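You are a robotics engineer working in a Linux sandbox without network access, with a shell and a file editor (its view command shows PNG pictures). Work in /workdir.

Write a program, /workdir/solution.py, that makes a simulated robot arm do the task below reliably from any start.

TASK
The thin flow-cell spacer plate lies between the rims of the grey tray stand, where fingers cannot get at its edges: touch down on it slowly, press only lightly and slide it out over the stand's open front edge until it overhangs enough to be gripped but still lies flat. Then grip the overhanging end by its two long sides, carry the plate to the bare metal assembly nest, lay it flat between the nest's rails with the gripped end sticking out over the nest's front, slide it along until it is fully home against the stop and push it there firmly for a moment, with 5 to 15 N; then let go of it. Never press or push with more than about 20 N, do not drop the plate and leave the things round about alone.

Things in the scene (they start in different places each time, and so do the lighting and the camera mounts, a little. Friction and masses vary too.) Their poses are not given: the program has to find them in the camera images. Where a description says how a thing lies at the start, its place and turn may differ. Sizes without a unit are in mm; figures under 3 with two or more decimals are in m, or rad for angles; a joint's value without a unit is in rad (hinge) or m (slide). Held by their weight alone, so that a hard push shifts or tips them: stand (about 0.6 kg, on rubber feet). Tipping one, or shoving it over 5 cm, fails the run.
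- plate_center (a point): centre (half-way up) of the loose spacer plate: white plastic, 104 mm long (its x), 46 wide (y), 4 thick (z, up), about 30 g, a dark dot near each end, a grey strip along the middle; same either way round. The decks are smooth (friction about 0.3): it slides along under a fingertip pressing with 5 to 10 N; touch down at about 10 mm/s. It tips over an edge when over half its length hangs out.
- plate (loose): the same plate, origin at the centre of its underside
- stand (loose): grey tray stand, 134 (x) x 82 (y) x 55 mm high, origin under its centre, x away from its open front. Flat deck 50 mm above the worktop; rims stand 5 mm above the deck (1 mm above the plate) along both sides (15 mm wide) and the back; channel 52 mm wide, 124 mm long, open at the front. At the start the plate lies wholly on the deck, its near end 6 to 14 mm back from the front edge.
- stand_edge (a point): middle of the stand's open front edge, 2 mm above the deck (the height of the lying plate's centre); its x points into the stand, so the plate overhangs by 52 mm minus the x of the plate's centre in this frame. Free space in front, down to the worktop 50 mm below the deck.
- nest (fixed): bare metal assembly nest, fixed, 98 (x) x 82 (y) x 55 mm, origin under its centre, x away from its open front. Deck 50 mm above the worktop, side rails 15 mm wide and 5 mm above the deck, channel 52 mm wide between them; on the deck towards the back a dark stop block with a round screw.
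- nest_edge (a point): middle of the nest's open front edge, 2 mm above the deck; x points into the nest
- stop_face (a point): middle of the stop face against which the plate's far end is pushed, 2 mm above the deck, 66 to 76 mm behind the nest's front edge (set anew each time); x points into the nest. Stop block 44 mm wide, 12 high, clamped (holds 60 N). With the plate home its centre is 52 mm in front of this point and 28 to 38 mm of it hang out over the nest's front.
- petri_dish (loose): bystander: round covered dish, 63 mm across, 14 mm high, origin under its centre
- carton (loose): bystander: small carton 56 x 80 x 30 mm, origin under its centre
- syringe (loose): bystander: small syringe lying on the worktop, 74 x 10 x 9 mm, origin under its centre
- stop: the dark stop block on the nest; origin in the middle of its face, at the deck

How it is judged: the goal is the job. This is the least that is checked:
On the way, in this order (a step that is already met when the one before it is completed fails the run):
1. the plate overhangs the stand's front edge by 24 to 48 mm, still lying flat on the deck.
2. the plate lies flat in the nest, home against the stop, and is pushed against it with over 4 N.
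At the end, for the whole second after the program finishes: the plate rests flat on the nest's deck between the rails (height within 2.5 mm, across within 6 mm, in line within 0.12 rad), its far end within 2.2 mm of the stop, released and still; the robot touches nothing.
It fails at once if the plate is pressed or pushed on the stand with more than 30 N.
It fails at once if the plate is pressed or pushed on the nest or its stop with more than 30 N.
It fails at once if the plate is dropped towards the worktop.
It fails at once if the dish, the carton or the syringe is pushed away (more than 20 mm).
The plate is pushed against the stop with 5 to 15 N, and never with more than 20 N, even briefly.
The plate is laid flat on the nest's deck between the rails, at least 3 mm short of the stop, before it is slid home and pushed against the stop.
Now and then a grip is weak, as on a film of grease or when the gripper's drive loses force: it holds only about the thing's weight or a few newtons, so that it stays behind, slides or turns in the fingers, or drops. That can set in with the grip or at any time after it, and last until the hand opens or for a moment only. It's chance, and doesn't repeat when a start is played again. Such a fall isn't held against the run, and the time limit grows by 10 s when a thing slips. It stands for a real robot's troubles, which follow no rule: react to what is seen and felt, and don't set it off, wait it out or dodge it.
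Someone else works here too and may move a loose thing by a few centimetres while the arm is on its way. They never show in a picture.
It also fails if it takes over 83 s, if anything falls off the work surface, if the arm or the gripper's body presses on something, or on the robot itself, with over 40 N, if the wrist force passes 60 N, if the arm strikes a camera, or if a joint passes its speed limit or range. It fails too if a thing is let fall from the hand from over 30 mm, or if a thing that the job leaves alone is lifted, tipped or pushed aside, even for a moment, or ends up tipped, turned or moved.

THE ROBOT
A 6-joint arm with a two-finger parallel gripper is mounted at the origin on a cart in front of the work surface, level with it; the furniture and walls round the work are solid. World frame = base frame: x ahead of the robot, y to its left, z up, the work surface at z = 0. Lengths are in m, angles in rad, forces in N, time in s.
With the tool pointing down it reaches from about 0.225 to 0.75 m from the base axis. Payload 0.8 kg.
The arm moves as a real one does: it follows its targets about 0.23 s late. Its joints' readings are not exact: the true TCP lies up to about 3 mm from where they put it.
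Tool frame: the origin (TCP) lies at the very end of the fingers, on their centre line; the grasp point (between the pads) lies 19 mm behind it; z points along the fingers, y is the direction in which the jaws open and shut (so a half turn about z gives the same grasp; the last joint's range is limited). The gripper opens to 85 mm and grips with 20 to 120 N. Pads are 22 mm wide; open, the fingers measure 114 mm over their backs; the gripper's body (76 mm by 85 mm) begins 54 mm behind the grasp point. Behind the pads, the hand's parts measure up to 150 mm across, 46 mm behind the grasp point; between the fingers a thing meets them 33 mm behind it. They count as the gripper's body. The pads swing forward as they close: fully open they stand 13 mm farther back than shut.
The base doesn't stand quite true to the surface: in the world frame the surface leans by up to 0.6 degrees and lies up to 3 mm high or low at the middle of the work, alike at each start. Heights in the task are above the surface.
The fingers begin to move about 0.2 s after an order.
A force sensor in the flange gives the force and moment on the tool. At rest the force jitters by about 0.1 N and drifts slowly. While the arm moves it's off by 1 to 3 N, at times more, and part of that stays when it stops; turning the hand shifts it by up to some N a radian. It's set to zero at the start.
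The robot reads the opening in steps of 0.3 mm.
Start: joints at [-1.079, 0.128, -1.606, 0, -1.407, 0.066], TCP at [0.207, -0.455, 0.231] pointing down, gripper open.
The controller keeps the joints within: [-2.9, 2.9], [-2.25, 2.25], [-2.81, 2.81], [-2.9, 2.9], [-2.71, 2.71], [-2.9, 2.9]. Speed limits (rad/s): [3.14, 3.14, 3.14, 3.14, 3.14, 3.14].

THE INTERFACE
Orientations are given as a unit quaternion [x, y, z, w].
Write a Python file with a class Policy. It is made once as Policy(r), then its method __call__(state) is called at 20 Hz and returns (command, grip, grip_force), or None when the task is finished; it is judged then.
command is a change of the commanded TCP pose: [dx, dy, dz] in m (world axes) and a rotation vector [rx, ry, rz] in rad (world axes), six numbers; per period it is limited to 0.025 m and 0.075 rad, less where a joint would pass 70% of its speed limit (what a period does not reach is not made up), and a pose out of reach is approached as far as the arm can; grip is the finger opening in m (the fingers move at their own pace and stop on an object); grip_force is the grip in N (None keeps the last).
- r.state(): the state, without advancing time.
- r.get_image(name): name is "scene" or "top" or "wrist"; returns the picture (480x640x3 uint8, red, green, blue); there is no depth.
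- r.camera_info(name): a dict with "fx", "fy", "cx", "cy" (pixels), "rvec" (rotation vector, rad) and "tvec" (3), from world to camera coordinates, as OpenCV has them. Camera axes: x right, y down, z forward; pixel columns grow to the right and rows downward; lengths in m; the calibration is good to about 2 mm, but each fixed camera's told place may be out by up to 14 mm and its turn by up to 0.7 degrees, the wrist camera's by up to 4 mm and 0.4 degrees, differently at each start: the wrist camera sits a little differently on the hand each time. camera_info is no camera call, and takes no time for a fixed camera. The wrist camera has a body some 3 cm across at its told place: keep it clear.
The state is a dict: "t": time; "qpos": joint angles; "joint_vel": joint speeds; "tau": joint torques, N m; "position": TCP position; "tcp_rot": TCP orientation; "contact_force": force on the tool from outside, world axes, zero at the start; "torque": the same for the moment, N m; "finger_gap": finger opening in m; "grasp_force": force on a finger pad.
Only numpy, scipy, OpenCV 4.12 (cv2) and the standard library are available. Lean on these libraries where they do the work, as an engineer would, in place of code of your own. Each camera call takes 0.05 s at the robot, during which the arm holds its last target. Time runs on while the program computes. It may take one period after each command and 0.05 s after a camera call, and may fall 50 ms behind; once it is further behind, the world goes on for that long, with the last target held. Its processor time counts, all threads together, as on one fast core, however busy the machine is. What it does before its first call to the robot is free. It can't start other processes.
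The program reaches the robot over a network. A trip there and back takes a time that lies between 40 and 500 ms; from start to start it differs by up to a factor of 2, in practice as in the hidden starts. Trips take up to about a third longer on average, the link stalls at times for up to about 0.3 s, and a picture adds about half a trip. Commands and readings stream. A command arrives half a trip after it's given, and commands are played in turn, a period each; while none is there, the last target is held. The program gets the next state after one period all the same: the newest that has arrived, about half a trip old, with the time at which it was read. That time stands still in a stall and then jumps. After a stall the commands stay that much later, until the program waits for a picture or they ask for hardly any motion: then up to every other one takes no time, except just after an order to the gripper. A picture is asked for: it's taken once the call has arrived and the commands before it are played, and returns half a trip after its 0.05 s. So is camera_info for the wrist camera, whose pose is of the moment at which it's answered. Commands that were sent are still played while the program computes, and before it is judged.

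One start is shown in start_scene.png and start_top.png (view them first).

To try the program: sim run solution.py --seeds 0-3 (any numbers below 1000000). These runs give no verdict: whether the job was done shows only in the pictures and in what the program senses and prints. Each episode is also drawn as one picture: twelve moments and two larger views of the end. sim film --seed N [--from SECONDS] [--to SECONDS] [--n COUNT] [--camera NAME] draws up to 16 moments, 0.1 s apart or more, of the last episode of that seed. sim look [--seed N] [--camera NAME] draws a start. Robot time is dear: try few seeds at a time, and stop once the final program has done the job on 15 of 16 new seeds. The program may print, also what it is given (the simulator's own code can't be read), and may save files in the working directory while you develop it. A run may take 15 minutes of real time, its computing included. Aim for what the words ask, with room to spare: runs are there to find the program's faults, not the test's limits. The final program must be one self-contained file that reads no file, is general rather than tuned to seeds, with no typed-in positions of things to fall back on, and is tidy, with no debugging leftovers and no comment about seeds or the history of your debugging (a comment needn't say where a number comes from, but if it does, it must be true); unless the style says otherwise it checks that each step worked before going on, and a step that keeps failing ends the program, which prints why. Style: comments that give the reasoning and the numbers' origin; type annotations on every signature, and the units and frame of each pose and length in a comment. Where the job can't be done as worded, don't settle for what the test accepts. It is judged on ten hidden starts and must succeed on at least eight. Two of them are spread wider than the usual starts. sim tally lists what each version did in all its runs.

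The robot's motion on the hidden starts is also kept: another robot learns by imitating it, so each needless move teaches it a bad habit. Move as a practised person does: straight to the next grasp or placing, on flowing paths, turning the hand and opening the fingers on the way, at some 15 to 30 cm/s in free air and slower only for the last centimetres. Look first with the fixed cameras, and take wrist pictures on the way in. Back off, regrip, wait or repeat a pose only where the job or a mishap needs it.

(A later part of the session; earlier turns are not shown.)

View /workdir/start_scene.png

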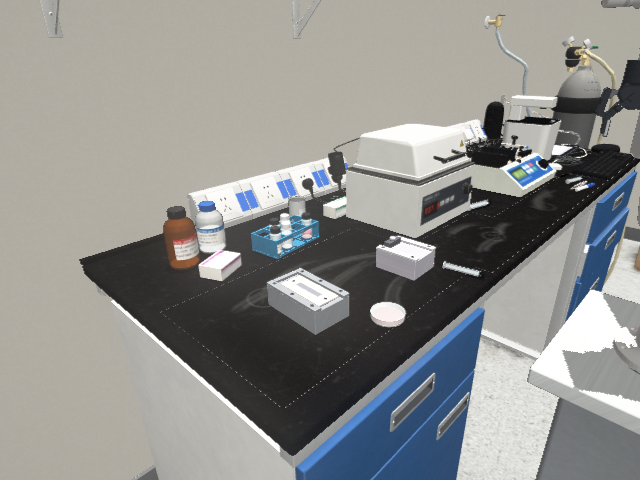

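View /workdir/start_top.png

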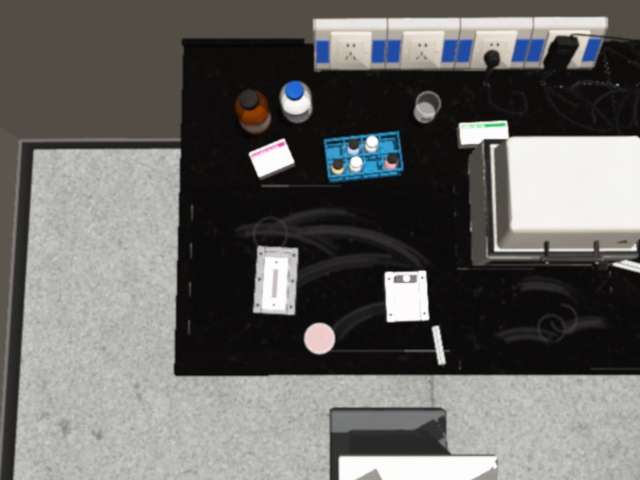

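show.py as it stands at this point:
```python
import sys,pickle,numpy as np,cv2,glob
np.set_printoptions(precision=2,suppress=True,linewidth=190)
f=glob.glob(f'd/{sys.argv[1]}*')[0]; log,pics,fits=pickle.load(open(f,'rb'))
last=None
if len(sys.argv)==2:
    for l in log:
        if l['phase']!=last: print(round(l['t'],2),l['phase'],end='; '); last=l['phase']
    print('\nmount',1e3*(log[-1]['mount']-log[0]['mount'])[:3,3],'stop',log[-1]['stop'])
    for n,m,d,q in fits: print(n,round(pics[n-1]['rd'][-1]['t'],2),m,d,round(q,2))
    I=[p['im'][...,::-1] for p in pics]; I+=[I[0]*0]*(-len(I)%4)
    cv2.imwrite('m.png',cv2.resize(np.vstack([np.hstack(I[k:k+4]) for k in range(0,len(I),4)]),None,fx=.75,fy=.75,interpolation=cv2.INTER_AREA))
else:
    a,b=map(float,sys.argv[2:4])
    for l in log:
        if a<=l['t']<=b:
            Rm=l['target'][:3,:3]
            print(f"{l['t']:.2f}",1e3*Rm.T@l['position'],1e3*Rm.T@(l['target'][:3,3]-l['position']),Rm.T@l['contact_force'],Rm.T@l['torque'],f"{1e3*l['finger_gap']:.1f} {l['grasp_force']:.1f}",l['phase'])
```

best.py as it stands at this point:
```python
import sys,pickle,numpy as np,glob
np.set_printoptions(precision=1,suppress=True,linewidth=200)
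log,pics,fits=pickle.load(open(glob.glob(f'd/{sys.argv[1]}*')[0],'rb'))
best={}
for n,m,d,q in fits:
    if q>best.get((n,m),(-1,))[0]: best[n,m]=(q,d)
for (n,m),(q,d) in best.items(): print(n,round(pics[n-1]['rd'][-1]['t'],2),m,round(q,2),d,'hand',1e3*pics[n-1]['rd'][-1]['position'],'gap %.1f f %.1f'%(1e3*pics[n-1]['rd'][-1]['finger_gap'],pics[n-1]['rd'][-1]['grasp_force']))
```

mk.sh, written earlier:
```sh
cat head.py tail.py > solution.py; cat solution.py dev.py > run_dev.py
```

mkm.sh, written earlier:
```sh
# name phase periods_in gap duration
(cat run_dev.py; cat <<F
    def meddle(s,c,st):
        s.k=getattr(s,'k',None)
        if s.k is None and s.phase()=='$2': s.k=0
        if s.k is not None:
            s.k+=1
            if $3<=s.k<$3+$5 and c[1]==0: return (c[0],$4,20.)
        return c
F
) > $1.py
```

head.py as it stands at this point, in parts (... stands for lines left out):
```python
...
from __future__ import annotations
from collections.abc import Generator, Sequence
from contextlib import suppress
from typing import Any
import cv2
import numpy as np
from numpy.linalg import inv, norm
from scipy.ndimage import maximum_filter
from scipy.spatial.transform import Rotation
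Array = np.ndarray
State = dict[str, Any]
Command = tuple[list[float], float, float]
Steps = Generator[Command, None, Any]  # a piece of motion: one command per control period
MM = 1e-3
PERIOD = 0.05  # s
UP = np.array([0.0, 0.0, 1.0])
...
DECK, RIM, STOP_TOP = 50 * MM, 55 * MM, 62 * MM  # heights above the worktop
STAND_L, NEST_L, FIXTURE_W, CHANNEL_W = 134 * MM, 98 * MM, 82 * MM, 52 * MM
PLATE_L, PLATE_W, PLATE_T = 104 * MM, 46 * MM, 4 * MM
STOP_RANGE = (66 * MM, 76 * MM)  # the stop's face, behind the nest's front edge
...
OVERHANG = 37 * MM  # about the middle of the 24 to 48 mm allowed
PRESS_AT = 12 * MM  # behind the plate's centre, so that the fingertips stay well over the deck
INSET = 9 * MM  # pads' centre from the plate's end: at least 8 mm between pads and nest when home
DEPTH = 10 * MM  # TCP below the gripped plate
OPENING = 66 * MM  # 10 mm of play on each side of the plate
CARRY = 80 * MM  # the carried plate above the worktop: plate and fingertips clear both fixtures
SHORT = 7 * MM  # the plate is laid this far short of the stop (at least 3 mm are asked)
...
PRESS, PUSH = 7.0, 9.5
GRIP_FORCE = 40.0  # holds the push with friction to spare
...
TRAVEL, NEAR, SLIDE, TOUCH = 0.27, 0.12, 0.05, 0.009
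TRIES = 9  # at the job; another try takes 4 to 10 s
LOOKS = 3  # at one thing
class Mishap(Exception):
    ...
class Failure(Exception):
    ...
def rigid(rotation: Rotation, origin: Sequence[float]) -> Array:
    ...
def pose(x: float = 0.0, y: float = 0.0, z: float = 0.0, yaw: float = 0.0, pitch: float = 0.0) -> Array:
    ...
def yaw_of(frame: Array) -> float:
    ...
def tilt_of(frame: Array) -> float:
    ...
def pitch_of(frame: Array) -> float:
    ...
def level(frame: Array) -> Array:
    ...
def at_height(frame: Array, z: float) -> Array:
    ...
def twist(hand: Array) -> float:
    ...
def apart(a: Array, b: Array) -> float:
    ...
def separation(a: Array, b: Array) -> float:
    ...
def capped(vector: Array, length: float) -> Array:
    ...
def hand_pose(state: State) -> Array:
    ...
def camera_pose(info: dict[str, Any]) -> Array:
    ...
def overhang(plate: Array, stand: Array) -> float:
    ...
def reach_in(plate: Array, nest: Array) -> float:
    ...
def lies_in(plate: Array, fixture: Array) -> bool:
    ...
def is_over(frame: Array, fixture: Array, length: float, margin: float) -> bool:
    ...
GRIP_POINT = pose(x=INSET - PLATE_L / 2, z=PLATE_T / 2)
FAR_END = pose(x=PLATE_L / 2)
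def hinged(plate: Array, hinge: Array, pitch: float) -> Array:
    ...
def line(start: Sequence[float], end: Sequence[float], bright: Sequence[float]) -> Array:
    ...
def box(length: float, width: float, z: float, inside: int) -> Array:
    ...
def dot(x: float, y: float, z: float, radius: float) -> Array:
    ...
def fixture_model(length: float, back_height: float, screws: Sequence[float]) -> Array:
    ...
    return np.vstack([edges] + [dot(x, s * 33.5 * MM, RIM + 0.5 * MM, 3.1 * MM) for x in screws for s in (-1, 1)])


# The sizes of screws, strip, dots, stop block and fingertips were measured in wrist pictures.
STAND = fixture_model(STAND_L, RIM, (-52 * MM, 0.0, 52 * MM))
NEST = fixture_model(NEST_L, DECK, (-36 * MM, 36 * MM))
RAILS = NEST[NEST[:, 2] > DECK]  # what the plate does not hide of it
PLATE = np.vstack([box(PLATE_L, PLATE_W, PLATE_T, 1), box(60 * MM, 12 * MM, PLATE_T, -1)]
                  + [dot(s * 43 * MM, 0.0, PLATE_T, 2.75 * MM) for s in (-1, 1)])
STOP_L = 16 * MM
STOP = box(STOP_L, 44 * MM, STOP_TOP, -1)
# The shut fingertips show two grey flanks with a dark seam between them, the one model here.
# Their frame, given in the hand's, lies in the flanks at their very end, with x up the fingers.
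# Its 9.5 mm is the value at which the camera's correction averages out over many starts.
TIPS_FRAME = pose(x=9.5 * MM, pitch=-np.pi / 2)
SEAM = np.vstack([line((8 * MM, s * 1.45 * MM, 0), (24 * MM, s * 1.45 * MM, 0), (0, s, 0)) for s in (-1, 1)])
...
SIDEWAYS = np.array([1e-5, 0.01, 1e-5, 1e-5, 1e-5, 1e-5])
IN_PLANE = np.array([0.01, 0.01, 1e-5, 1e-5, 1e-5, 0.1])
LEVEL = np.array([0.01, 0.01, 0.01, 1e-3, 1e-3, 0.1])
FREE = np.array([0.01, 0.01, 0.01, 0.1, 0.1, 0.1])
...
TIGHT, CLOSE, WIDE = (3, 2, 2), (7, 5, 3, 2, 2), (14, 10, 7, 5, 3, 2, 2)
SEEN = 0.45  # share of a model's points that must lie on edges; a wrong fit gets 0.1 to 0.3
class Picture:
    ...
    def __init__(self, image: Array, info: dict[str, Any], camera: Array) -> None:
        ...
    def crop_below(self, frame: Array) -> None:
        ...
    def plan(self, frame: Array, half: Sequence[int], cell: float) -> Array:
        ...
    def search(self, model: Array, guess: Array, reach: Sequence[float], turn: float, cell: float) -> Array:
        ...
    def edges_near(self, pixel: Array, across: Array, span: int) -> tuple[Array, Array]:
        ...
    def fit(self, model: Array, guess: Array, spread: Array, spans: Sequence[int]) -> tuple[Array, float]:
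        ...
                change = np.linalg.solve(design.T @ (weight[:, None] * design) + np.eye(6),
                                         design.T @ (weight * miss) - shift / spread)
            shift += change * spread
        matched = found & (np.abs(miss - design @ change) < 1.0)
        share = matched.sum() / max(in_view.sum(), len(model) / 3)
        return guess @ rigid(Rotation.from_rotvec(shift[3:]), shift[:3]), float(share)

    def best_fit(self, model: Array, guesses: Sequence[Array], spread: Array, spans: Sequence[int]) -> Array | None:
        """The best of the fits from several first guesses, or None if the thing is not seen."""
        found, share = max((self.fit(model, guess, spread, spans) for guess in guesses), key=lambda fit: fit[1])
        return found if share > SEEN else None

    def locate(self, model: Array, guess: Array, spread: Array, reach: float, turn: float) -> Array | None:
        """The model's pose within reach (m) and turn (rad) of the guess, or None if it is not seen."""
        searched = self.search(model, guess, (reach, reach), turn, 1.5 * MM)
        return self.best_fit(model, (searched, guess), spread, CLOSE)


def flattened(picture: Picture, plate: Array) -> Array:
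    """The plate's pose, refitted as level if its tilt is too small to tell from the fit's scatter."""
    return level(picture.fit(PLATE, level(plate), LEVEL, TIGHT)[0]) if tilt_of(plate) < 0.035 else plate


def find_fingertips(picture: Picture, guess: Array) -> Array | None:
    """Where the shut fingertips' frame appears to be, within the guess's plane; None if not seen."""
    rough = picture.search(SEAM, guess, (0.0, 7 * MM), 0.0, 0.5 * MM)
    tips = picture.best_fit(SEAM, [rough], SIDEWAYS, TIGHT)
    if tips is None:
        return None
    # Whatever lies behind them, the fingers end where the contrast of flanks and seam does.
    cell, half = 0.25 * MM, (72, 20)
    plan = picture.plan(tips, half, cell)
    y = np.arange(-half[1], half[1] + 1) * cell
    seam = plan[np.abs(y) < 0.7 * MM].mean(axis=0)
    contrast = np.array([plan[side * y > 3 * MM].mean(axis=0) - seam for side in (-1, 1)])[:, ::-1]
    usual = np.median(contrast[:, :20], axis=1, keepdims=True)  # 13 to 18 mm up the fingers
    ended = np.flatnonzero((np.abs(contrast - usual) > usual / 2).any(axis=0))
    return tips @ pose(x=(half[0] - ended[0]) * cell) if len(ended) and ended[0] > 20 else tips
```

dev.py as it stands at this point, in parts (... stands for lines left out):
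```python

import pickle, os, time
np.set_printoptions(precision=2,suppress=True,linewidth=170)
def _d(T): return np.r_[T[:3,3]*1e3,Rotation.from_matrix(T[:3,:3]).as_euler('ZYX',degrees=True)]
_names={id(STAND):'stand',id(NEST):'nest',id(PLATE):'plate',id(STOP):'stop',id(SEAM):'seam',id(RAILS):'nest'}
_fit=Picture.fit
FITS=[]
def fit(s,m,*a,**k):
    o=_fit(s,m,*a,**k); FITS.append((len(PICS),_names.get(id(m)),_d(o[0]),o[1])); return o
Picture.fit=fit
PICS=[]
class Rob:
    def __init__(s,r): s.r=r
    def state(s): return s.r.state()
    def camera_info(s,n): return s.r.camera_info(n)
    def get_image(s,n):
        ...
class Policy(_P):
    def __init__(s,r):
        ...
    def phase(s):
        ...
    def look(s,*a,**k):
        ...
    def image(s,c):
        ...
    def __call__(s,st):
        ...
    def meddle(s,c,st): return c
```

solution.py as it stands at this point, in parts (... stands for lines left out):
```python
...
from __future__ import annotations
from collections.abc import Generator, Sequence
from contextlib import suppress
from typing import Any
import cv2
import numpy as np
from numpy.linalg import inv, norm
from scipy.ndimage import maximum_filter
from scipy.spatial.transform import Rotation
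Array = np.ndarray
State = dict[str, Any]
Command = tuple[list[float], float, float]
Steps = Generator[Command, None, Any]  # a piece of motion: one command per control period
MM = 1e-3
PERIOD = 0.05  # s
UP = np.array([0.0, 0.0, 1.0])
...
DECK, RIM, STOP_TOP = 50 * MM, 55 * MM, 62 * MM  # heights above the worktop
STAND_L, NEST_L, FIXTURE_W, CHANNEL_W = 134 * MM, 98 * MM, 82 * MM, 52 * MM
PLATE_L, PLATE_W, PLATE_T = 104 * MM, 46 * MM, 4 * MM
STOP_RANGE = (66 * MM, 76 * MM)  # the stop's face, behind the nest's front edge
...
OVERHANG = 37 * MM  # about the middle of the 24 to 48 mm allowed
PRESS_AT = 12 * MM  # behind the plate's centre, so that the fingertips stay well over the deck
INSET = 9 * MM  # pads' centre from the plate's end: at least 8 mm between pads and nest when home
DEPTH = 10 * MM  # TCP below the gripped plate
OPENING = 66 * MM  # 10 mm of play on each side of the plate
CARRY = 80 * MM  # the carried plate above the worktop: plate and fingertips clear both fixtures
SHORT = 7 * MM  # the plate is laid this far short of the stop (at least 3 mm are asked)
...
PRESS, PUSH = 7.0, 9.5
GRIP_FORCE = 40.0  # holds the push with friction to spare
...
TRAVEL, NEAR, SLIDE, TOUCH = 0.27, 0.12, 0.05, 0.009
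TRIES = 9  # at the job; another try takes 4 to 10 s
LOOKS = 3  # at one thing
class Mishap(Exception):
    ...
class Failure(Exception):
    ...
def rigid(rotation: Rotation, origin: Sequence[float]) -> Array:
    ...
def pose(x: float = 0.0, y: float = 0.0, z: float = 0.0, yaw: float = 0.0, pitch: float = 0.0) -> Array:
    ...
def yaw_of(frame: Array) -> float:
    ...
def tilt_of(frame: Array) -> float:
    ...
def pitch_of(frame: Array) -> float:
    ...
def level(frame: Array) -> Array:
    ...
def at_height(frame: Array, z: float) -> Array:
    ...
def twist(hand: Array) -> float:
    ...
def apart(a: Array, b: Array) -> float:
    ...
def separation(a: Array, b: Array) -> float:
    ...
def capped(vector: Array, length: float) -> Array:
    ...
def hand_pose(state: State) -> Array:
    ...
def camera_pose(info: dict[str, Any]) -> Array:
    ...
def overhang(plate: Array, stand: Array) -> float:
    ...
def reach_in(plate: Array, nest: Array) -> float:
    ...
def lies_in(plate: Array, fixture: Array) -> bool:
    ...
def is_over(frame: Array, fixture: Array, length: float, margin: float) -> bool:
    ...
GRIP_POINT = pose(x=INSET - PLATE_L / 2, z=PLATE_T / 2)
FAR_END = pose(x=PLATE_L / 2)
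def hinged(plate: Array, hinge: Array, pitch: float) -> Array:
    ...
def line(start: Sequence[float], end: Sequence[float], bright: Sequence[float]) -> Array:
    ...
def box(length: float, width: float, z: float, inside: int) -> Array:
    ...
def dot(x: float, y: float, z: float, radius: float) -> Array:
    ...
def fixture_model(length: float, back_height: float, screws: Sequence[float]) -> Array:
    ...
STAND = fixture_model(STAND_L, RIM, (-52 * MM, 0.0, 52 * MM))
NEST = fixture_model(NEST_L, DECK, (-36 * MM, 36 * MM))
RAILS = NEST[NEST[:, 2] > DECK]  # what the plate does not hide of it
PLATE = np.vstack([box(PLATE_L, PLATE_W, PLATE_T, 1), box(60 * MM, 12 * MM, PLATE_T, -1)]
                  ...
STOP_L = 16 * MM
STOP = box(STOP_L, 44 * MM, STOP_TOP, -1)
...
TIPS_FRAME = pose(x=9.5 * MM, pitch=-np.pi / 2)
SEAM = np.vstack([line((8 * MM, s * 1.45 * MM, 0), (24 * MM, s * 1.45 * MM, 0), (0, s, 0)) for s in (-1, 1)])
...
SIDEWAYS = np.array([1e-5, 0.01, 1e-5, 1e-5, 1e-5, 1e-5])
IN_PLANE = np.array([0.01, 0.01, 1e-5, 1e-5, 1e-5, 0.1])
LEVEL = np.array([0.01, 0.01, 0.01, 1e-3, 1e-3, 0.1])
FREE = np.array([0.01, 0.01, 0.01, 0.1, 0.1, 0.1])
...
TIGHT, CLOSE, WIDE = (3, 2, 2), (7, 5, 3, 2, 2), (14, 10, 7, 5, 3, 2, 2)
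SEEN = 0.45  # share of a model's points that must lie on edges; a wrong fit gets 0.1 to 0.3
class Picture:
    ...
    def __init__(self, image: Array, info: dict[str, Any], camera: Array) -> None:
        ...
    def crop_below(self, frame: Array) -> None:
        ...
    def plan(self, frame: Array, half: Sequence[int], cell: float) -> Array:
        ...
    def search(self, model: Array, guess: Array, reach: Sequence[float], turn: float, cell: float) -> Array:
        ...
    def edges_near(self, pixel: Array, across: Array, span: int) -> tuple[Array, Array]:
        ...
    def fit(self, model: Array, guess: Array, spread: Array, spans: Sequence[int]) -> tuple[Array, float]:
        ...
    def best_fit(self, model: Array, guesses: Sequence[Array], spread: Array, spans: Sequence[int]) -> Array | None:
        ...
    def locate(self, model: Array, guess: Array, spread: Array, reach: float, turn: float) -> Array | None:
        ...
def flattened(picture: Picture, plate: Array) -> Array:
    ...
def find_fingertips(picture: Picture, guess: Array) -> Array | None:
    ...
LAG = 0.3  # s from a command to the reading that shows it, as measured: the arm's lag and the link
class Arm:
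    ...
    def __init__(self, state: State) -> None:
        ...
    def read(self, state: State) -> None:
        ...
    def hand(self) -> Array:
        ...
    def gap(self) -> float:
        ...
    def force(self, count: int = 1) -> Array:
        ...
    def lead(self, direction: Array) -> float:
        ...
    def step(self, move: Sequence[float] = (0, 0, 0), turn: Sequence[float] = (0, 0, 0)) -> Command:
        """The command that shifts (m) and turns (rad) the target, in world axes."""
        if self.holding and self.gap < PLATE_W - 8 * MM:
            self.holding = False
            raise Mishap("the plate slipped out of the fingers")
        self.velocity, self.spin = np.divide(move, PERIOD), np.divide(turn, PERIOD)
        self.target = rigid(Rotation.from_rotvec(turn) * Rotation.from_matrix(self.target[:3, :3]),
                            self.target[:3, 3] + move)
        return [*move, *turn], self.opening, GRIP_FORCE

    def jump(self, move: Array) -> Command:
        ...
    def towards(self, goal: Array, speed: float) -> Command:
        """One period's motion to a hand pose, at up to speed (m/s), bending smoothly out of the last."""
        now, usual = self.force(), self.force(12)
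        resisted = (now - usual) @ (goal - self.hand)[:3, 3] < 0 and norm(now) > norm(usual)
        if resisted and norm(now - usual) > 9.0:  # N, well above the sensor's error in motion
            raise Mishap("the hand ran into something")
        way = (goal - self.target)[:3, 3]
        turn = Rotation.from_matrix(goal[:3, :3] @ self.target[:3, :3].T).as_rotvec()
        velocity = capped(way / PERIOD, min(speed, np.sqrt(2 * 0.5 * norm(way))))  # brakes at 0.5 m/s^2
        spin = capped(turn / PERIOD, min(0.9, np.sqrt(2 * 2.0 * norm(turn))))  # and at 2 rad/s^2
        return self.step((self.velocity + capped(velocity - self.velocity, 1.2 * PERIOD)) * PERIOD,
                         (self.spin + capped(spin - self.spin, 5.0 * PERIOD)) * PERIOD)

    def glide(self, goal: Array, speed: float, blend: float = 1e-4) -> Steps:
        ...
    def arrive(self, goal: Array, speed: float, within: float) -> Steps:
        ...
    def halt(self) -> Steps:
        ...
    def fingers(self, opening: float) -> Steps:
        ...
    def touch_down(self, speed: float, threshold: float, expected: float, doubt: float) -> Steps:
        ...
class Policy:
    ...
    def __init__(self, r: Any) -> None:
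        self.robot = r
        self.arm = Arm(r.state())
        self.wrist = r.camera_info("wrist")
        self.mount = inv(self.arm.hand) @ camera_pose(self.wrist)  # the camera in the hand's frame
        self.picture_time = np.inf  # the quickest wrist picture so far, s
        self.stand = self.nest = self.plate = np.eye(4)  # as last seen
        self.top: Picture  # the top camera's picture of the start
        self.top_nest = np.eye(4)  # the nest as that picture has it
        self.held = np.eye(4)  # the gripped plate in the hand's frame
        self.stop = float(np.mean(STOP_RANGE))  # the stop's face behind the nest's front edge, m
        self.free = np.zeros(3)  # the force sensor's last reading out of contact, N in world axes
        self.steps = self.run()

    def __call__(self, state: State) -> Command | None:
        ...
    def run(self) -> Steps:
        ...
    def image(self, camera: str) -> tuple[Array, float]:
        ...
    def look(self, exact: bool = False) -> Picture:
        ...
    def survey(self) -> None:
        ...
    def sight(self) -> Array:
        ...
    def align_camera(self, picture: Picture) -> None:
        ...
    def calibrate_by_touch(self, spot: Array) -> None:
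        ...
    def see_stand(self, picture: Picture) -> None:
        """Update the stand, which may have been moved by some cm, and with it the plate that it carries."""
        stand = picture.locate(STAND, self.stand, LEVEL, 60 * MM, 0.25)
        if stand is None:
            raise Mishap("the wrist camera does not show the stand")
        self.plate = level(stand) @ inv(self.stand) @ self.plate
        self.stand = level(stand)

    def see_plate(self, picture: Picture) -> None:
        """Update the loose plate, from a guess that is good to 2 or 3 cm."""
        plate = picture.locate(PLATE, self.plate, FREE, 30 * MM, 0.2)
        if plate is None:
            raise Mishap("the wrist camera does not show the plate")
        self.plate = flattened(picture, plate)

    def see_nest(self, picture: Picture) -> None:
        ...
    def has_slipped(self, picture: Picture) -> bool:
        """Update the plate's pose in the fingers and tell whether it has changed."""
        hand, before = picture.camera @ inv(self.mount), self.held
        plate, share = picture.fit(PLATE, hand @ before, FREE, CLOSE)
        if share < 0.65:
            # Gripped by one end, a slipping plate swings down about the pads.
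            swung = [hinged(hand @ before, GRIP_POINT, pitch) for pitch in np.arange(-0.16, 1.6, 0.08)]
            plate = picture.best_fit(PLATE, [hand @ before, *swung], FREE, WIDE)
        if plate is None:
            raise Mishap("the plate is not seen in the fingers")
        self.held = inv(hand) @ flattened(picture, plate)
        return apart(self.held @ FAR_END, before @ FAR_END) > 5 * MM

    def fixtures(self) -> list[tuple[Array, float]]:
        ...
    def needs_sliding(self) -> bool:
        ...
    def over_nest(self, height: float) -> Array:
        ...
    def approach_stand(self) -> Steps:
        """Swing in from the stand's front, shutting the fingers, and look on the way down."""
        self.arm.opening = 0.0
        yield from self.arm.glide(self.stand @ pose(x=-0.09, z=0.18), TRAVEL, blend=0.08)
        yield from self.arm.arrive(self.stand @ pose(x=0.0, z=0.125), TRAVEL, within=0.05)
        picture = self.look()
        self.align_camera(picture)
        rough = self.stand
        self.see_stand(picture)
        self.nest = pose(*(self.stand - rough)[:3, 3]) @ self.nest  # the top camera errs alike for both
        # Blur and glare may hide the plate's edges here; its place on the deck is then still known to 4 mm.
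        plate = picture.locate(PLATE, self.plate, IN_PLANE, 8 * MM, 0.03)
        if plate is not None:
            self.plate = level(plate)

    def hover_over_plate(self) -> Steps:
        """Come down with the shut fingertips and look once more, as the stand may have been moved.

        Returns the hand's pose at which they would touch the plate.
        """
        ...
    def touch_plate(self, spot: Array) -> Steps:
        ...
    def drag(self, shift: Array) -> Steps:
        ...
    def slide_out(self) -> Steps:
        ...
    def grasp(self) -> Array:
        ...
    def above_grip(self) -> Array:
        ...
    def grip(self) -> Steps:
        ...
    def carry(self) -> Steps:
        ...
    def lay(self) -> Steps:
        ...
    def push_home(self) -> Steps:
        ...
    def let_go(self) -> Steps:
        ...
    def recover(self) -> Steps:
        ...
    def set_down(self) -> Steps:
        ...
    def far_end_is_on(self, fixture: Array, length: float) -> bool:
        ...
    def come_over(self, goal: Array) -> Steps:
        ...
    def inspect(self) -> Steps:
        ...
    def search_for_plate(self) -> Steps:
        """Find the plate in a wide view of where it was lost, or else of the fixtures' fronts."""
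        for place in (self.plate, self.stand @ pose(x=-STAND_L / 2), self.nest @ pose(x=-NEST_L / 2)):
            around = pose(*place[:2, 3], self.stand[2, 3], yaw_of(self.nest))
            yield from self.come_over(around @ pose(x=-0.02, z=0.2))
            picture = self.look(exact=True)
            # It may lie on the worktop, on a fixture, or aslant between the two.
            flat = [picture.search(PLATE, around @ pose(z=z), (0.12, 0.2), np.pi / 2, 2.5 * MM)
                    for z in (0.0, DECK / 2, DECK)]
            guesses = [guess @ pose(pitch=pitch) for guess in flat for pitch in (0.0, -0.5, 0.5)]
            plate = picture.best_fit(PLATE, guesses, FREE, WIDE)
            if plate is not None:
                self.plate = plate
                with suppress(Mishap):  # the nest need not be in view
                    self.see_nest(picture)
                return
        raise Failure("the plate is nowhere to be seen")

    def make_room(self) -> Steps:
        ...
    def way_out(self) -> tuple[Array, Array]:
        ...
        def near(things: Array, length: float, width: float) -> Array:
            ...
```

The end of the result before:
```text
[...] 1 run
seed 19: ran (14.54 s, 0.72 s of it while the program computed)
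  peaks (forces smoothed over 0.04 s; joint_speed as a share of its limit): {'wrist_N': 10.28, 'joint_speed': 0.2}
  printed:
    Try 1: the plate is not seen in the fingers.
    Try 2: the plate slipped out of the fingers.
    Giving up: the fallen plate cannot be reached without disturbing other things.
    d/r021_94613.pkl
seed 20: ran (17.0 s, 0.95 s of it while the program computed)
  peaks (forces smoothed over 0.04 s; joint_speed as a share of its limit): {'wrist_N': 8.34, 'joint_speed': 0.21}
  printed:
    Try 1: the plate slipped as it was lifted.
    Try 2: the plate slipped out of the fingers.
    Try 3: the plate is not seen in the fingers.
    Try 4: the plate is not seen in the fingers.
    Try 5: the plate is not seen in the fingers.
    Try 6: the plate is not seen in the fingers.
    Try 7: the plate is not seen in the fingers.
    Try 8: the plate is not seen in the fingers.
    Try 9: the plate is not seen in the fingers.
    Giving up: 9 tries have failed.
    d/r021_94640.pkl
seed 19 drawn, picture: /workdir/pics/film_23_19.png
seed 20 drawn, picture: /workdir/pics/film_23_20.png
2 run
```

```bash
cd /workdir; for r in r020 r021_94613 r021_94640; do python3 show.py $r | head -1; python3 best.py $r | tail -n +8; cp m.png m_$r.png; done
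```

View /workdir/m_r020.png

View /workdir/m_r021_94613.png

View /workdir/m_r021_94640.png

```text
0.03 approach_stand/glide; 2.54 approach_stand/arrive; 3.29 slide_out/hover_over_plate/arrive; 4.28 slide_out/touch_plate/glide; 4.57 slide_out/touch_plate/touch_down; 5.72 slide_out/drag; 7.17 slide_out/drag/glide; 7.32 slide_out/arrive; 8.12 grip/arrive; 9.03 grip/fingers; 9.62 carry/arrive; 10.03 carry/glide; 10.85 recover/halt; 11.25 recover/fingers; 11.51 recover/search_for_plate/come_over/glide; 11.61 recover/search_for_plate/come_over/arrive; 12.46 recover/make_room/come_over/arrive; 14.88 recover/make_room/touch_plate/glide; 15.72 recover/make_room/touch_plate/touch_down; 17.32 recover/make_room/drag; 18.52 recover/make_room/drag/glide; 18.68 recover/make_room/come_over/glide; 19.02 recover/make_room/come_over/arrive; 19.37 recover/come_over/arrive; 21.43 recover/inspect/arrive; 22.48 grip/arrive; 23.23 grip/fingers; 23.78 carry/arrive; 24.58 carry/glide; 24.92 carry/arrive; 25.7 lay/arrive; 26.23 lay/glide; 26.38 lay/touch_down; 27.43 lay; 27.48 push_home; 29.73 let_go/fingers; 30.12 let_go/arrive; 30.68 ; 
4 8.32 stand 0.64 [498.3 146.5   3.9  -3.8  -0.   -0. ] hand [405.1 150.7  76.4] gap 66.0 f 0.0
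4 8.32 plate 0.99 [448.7 147.5  54.   -4.6   0.2  -0.2] hand [405.1 150.7  76.4] gap 66.0 f 0.0
5 10.2 plate 0.87 [448.9 147.   70.9  -4.4   0.3  -0.3] hand [406.2 150.9  68.5] gap 44.4 f 40.9
6 10.98 plate 1.0 [508.  230.3  53.8   9.9   0.6   1.4] hand [477.5 238.8  76.4] gap 52.1 f 0.0
7 12.59 plate 1.0 [516.7 239.1   6.   10.   -0.2  -0.3] hand [516.9 265.2 201.1] gap 66.0 f 0.0
7 12.59 nest 1.0 [611.4 327.5   4.   10.8   0.    0. ] hand [516.9 265.2 201.1] gap 66.0 f 0.0
8 22.63 plate 1.0 [510.3 276.4   3.7   9.9  -0.3  -0.1] hand [467.8 269.9  29.5] gap 66.0 f 0.0
9 24.72 plate 0.9 [510.5 276.3  68.7  10.2   0.2  -0.3] hand [468.5 269.   75.2] gap 43.1 f 40.6
10 25.05 plate 0.91 [513.1 278.3  82.3  10.6   0.2  -0.3] hand [476.7 274.4  83.6] gap 43.1 f 40.6
11 25.82 plate 0.69 [573.3 318.3  74.1  10.8   0.8  -0.4] hand [532.2 311.2  74.9] gap 43.1 f 40.6
11 25.82 nest 0.89 [612.  327.4   3.1  10.7   0.   -0. ] hand [532.2 311.2  74.9] gap 43.1 f 40.6
12 30.81 nest 0.9 [611.9 327.3   3.   10.7  -0.   -0. ] hand [543.4 314.  112.4] gap 66.0 f 0.0
12 30.81 plate 0.81 [584.4 321.8  51.9  10.9   2.3  -0.4] hand [543.4 314.  112.4] gap 66.0 f 0.0
0.03 approach_stand/glide; 2.38 approach_stand/arrive; 3.23 slide_out/hover_over_plate/arrive; 4.23 slide_out/touch_plate/glide; 4.52 slide_out/touch_plate/touch_down; 5.57 slide_out/drag; 7.02 slide_out/drag/glide; 7.17 slide_out/arrive; 7.87 grip/arrive; 8.57 grip/fingers; 9.12 carry/arrive; 9.52 carry/glide; 11.05 recover/halt; 11.47 recover/fingers; 11.72 recover/search_for_plate/come_over/glide; 11.82 recover/search_for_plate/come_over/arrive; 12.77 ; 
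4 8.01 stand 0.67 [578.8 -20.2   4.2 -12.3  -0.   -0. ] hand [489.5   0.6  77.4] gap 66.0 f 0.0
4 8.01 plate 0.93 [531.2  -8.   53.8 -12.5  -0.3  -0.3] hand [489.5   0.6  77.4] gap 66.0 f 0.0
5 9.65 plate 0.91 [530.6  -8.6  71.4 -12.6   0.2  -0.5] hand [489.7   0.9  68.4] gap 44.4 f 40.8
6 11.18 plate 0.06 [523.2 296.9  79.6   1.3   8.7   2.8] hand [481.4 316.2  77. ] gap 46.3 f 0.0
7 12.93 plate 0.46 [592.9 422.7   9.8  90.2  12.9  -2.3] hand [501.7 345.9 201.7] gap 66.0 f 0.0
7 12.93 nest 0.98 [562.8 409.9   4.9   1.4  -0.    0. ] hand [501.7 345.9 201.7] gap 66.0 f 0.0
0.04 approach_stand/glide; 2.46 approach_stand/arrive; 3.3 slide_out/hover_over_plate/arrive; 4.38 slide_out/touch_plate/glide; 4.67 slide_out/touch_plate/touch_down; 5.78 slide_out/drag; 7.12 slide_out/drag/glide; 7.28 slide_out/arrive; 7.97 grip/arrive; 8.68 grip/fingers; 9.23 carry/arrive; 9.57 recover/halt; 9.78 recover/fingers; 10.47 recover/inspect/arrive; 10.88 grip/arrive; 11.59 grip/fingers; 12.14 carry/arrive; 12.49 carry/glide; 12.99 carry/arrive; 13.79 recover/halt; 15.43 ; 
4 8.12 stand 0.72 [600.7  82.2   4.3   1.2   0.    0. ] hand [509.3  79.9  77.1] gap 66.0 f 0.0
4 8.12 plate 1.0 [550.8  80.6  54.7   0.8   0.2  -1. ] hand [509.3  79.9  77.1] gap 66.0 f 0.0
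5 9.73 plate 0.98 [550.5  80.   54.7   0.7   0.   -0. ] hand [508.1  79.8  66.8] gap 32.1 f 0.0
6 11.03 plate 1.0 [550.8  80.   55.    0.8   0.   -0. ] hand [506.   79.   75.6] gap 66.0 f 0.0
6 11.03 stand 0.68 [601.   82.2   4.4   1.2   0.    0. ] hand [506.   79.   75.6] gap 66.0 f 0.0
7 12.63 plate 0.89 [549.5  79.6  67.2   1.    0.    0. ] hand [507.9  79.2  66.5] gap 44.4 f 40.8
8 13.13 plate 0.89 [559.2 104.5  84.8   7.8   0.    0. ] hand [522.7 113.3  76.9] gap 46.3 f 0.0
9 13.93 plate 0.09 [565.7 195.6  43.   -2.8  77.2 -17.2] hand [553.4 194.2  67. ] gap 46.3 f 0.0
10 14.2 plate 0.15 [598.9 208.   66.4  14.7  12.2   0.3] hand [554.  195.3  66.9] gap 46.3 f 0.0
11 14.49 plate 0.13 [596.7 207.6  68.9  15.3   5.1   2.9] hand [553.8 194.9  67.4] gap 46.3 f 0.0
12 14.78 plate 0.1 [565.4 197.2  42.9  -2.9  78.2 -15.3] hand [553.6 194.8  67.4] gap 46.3 f 0.0
13 15.04 plate 0.12 [565.9 196.1  44.1  -8.4  78.  -22.5] hand [553.7 194.5  67.6] gap 46.3 f 0.0
14 15.31 plate 0.12 [597.2 207.3  68.8  15.6   6.1   4.4] hand [553.9 194.5  68.1] gap 46.3 f 0.0
15 15.57 plate 0.12 [597.6 207.1  69.2  15.6   7.3   3.6] hand [553.9 194.2  68.3] gap 46.3 f 0.0
```

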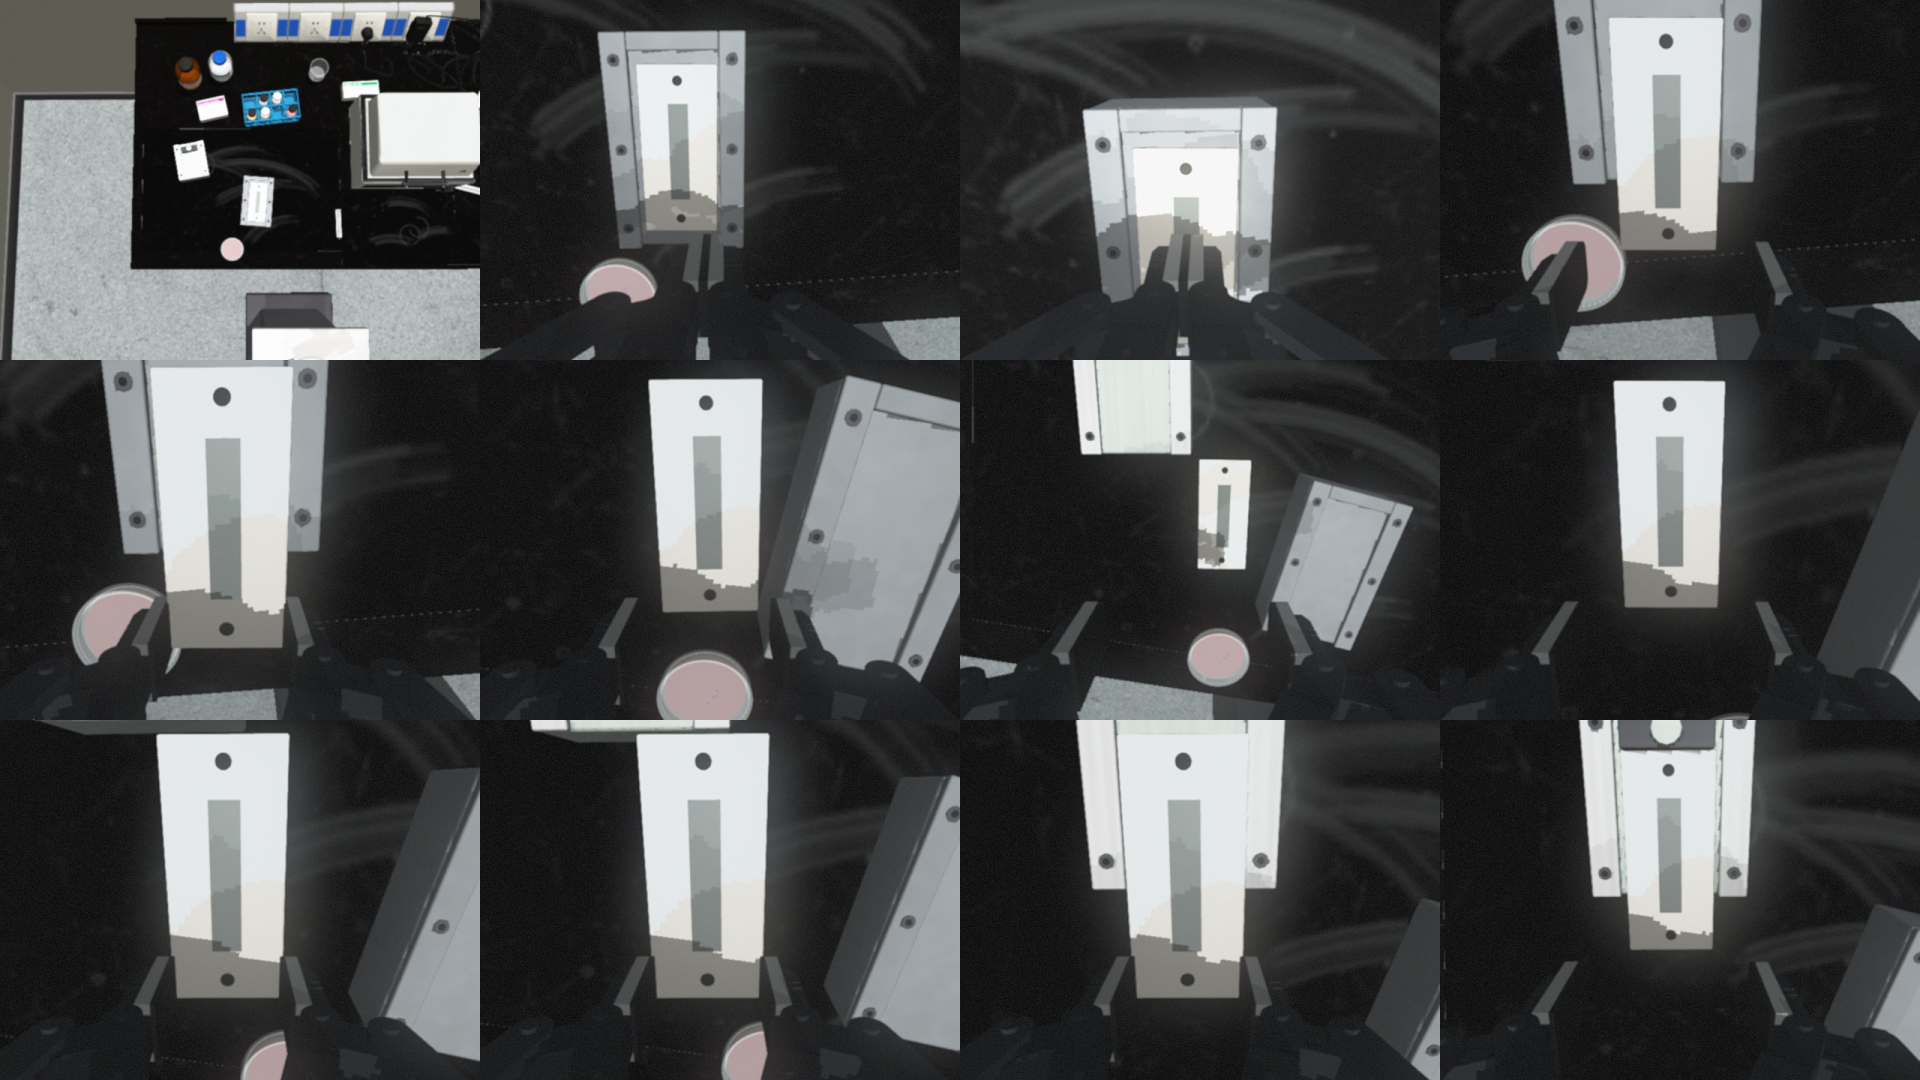

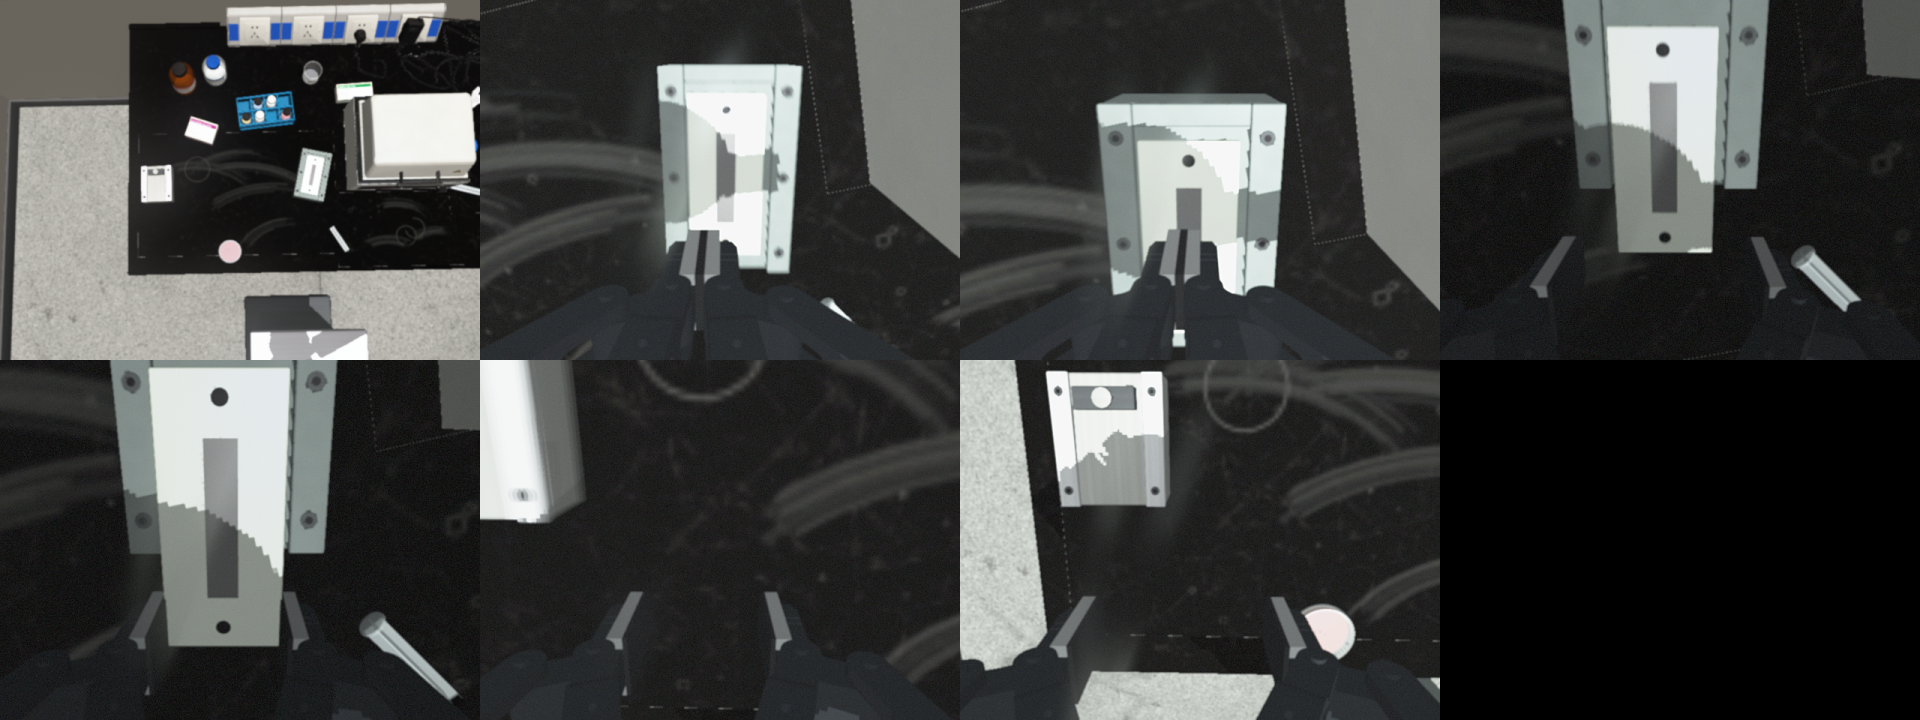

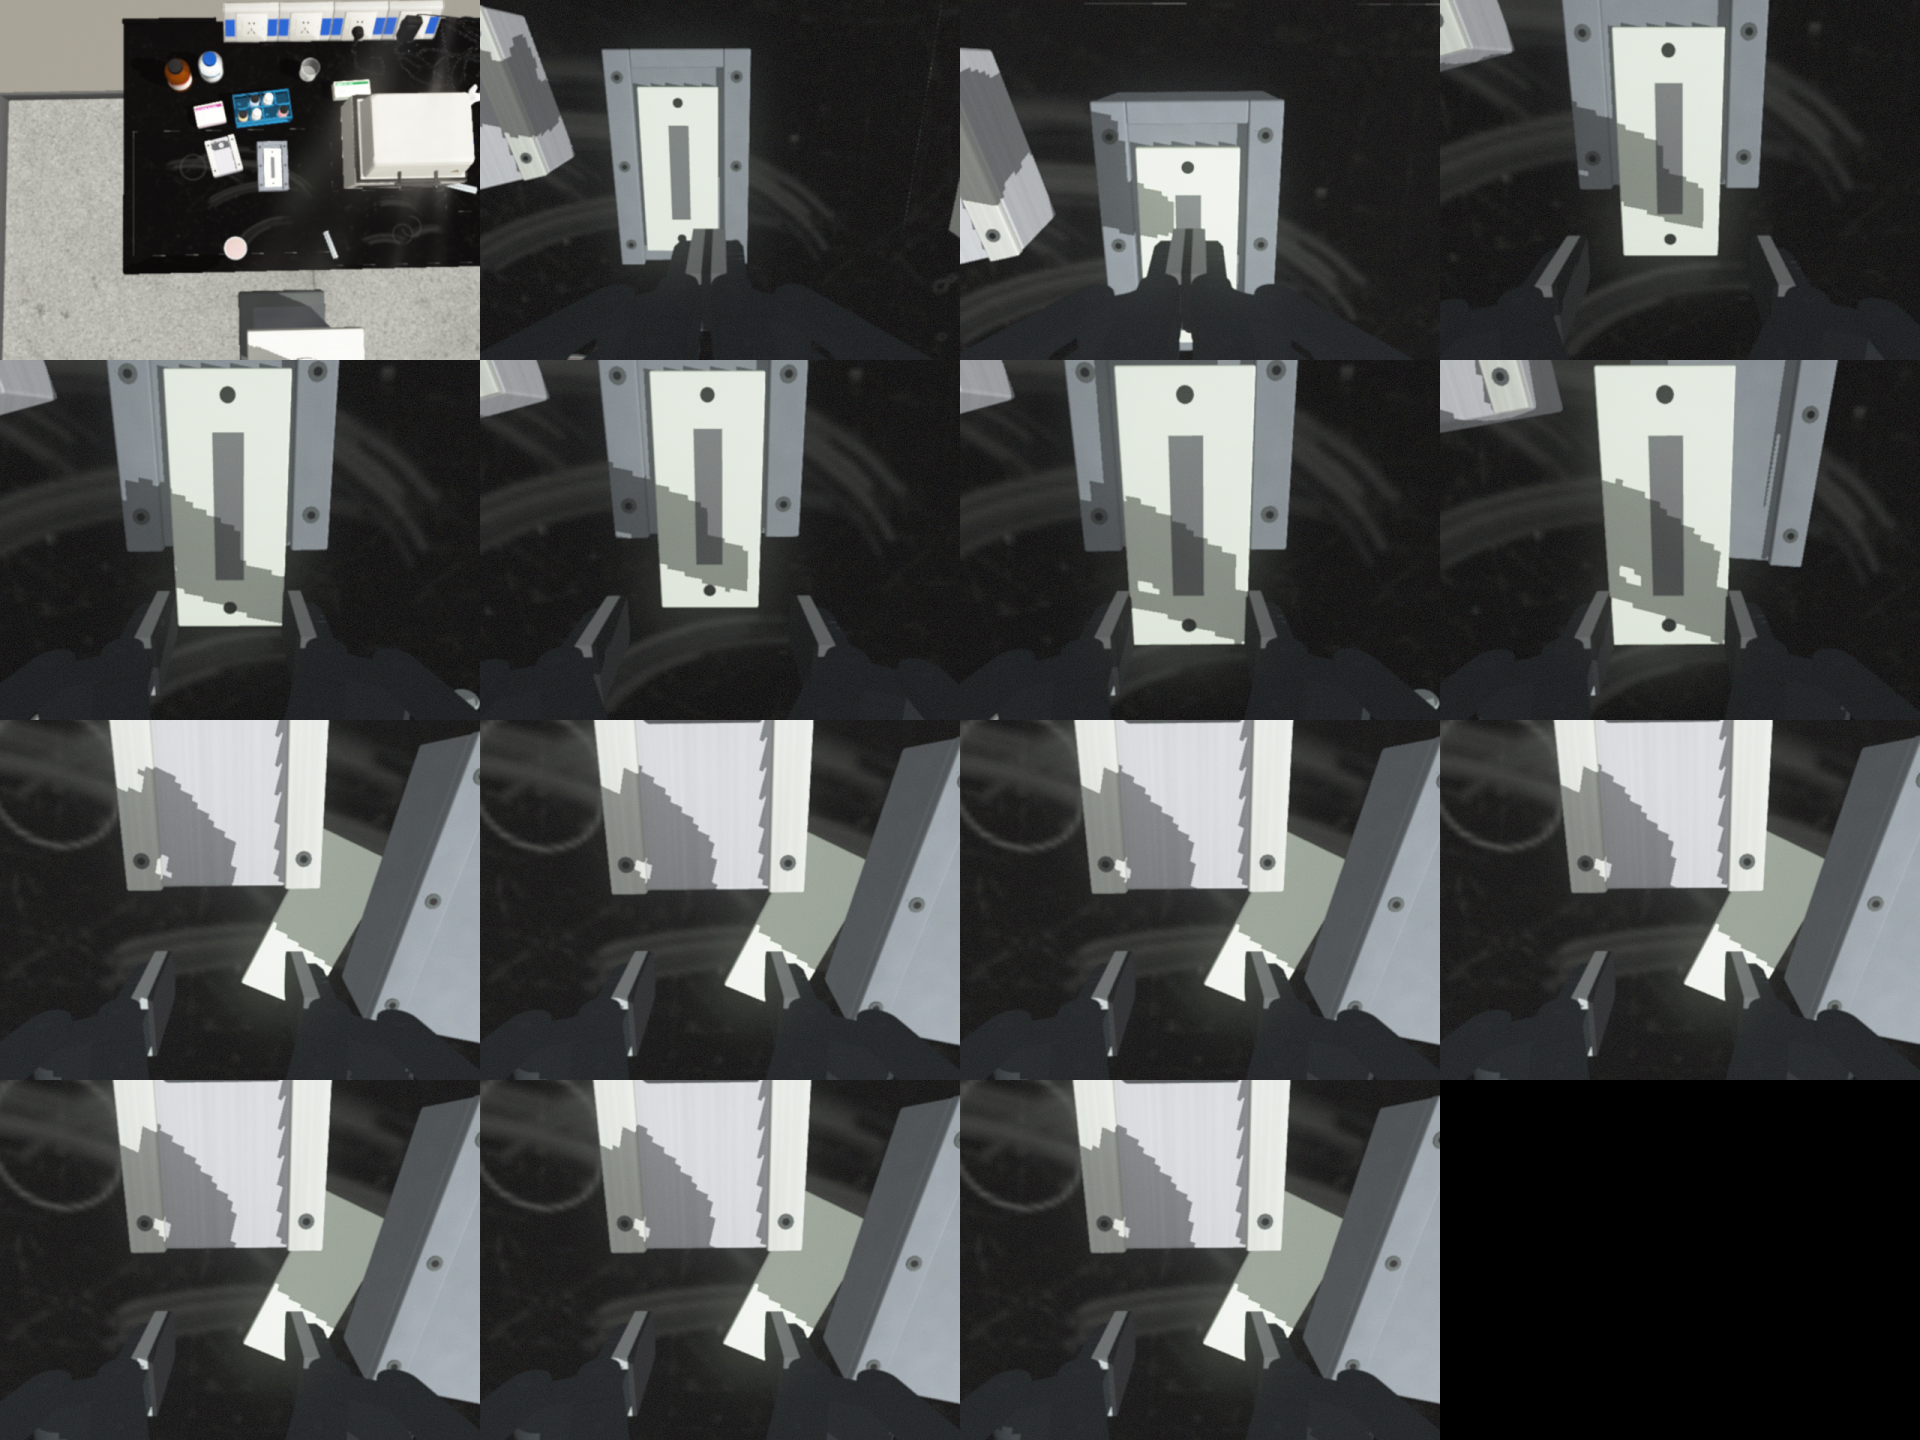

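```bash
cd /workdir; python3 - <<'E'
def sub(s,a,b):
    assert s.count(a)==1,(s.count(a),a); return s.replace(a,b)
h=open('head.py').read(); t=open('tail.py').read()
t=sub(t,'''        if self.holding and self.gap < PLATE_W - 8 * MM:
''','''        if self.holding and (self.gap < PLATE_W - 8 * MM or not self.pads_touch()):
''')
t=sub(t,'''    def lead(''','''    def pads_touch(self) -> bool:
        """Whether the pads have felt anything in the last readings; the weakest grip still gives over 0.05 N."""
        return any(state["grasp_force"] > 0.05 for state in self.readings[-3:])

    def lead(''')
t=sub(t,'norm(now - usual) > 9.0:  # N, well above the sensor\'s error in motion','norm(now - usual) > 10.0:  # N; free motion was seen to give up to 6.5')
t=sub(t,'''        if plate is None:
            raise Mishap("the plate is not seen in the fingers")
        self.held = inv(hand) @ flattened(picture, plate)
''','''        if plate is not None:
            self.held = inv(hand) @ self.flattened(picture, plate)
        elif self.arm.pads_touch():  # felt but not seen: it hangs straight down, edge on to the camera
            self.held = hinged(before, GRIP_POINT, np.pi / 2 - pitch_of(before))
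        else:
            self.arm.holding = False
            raise Mishap("the plate is gone from the fingers")
''')
t=sub(t,"self.plate = flattened(picture, plate)","self.plate = self.flattened(picture, plate)")
a=h.index('def flattened'); b=h.index('def find_fingertips'); h=h[:a]+h[b:]
t=sub(t,'''    def see_plate(''','''    def flattened(self, picture: Picture, plate: Array) -> Array:
        """The plate's pose, refitted as level if its tilt is too small to tell from the fit's scatter."""
        return level(picture.fit(self.face, level(plate), LEVEL, TIGHT)[0]) if tilt_of(plate) < 0.045 else plate

    def see_plate(''')
t=sub(t,"picture.locate(PLATE, self.plate, FREE","picture.locate(self.face, self.plate, FREE")
t=sub(t,"picture.fit(PLATE, hand @ before","picture.fit(self.face, hand @ before")
t=sub(t,"picture.best_fit(PLATE, [hand @ before","picture.best_fit(self.face, [hand @ before")
t=sub(t,'''        self.held = np.eye(4)''','''        self.face = PLATE  # the model of the plate's upper side
        self.held = np.eye(4)''')
t=sub(t,'''            plate = picture.best_fit(PLATE, guesses, FREE, WIDE)
            if plate is not None:
                self.plate = plate
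                with suppress(Mishap):  # the nest need not be in view
                    self.see_nest(picture)
                return
''','''            # So wide a search finds chance likenesses in the fixtures, so more of the model must fit.
            for face, least in ((PLATE, 0.65), (BLANK_PLATE, 0.75)):
                plate = picture.best_fit(face, guesses, FREE, WIDE, least)
                if plate is not None:
                    if face is BLANK_PLATE:
                        print("The plate has fallen on its face and will be laid with its marks down.")
                    self.plate, self.face = plate, face
                    with suppress(Mishap):  # the nest need not be in view
                        self.see_nest(picture)
                    return
''')
h=sub(h,'''    def best_fit(self, model: Array, guesses: Sequence[Array], spread: Array, spans: Sequence[int]) -> Array | None:
        """The best of the fits from several first guesses, or None if the thing is not seen."""''','''    def best_fit(self, model: Array, guesses: Sequence[Array], spread: Array, spans: Sequence[int],
                 least: float = SEEN) -> Array | None:
        """The best of the fits from several first guesses, or None if its share is below the least."""''')
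h=sub(h,"if share > SEEN else","if share > least else")
h=sub(h,'''PLATE = np.vstack([box(PLATE_L, PLATE_W, PLATE_T, 1), box''','''BLANK_PLATE = box(PLATE_L, PLATE_W, PLATE_T, 1)  # its underside has no marks
PLATE = np.vstack([BLANK_PLATE, box''')
open('head.py','w').write(h); open('tail.py','w').write(t)
d=open('dev.py').read().replace("id(PLATE):'plate'","id(PLATE):'plate',id(BLANK_PLATE):'blank'"); open('dev.py','w').write(d)
E
sh mk.sh; sh mkm.sh m_swing carry/glide 4 0.04608 40; sh mkm.sh m_swing2 carry/glide 8 0.04612 5;  sh mkm.sh m_drop carry/glide 4 0.0462 10; sim run m_swing.py --seeds 21; sim run m_swing2.py --seeds 22; sim run m_drop.py --seeds 23
```

```text
seed 21: ran (35.17 s, 0.68 s of it while the program computed)
  peaks (forces smoothed over 0.04 s; joint_speed as a share of its limit): {'wrist_N': 13.1, 'joint_speed': 0.28}
  printed:
    Try 1: the plate slipped out of the fingers.
    final True 0.06784316799942944 0.06782311405568972 0.06713144167595661
    The plate is home.
    d/r023_78593.pkl
seed 21 drawn, picture: /workdir/pics/film_24_21.png
1 run
seed 22: ran (25.87 s, 0.75 s of it while the program computed)
  peaks (forces smoothed over 0.04 s; joint_speed as a share of its limit): {'wrist_N': 12.91, 'joint_speed': 0.21}
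  printed:
    Try 1: the plate is gone from the fingers.
    final True 0.06915619636528939 0.0690957674702132 0.07006872889638391
    The plate is home.
    d/r024_7037.pkl
seed 22 drawn, picture: /workdir/pics/film_25_22.png
1 run
seed 23: ran (27.77 s, 0.79 s of it while the program computed)
  peaks (forces smoothed over 0.04 s; joint_speed as a share of its limit): {'wrist_N': 12.47, 'joint_speed': 0.27}
  printed:
    Try 1: the plate slipped out of the fingers.
    final True 0.07047784887688982 0.0702685045694367 0.07082947668479131
    The plate is home.
    d/r025_32531.pkl
seed 23 drawn, picture: /workdir/pics/film_26_23.png
1 run
```

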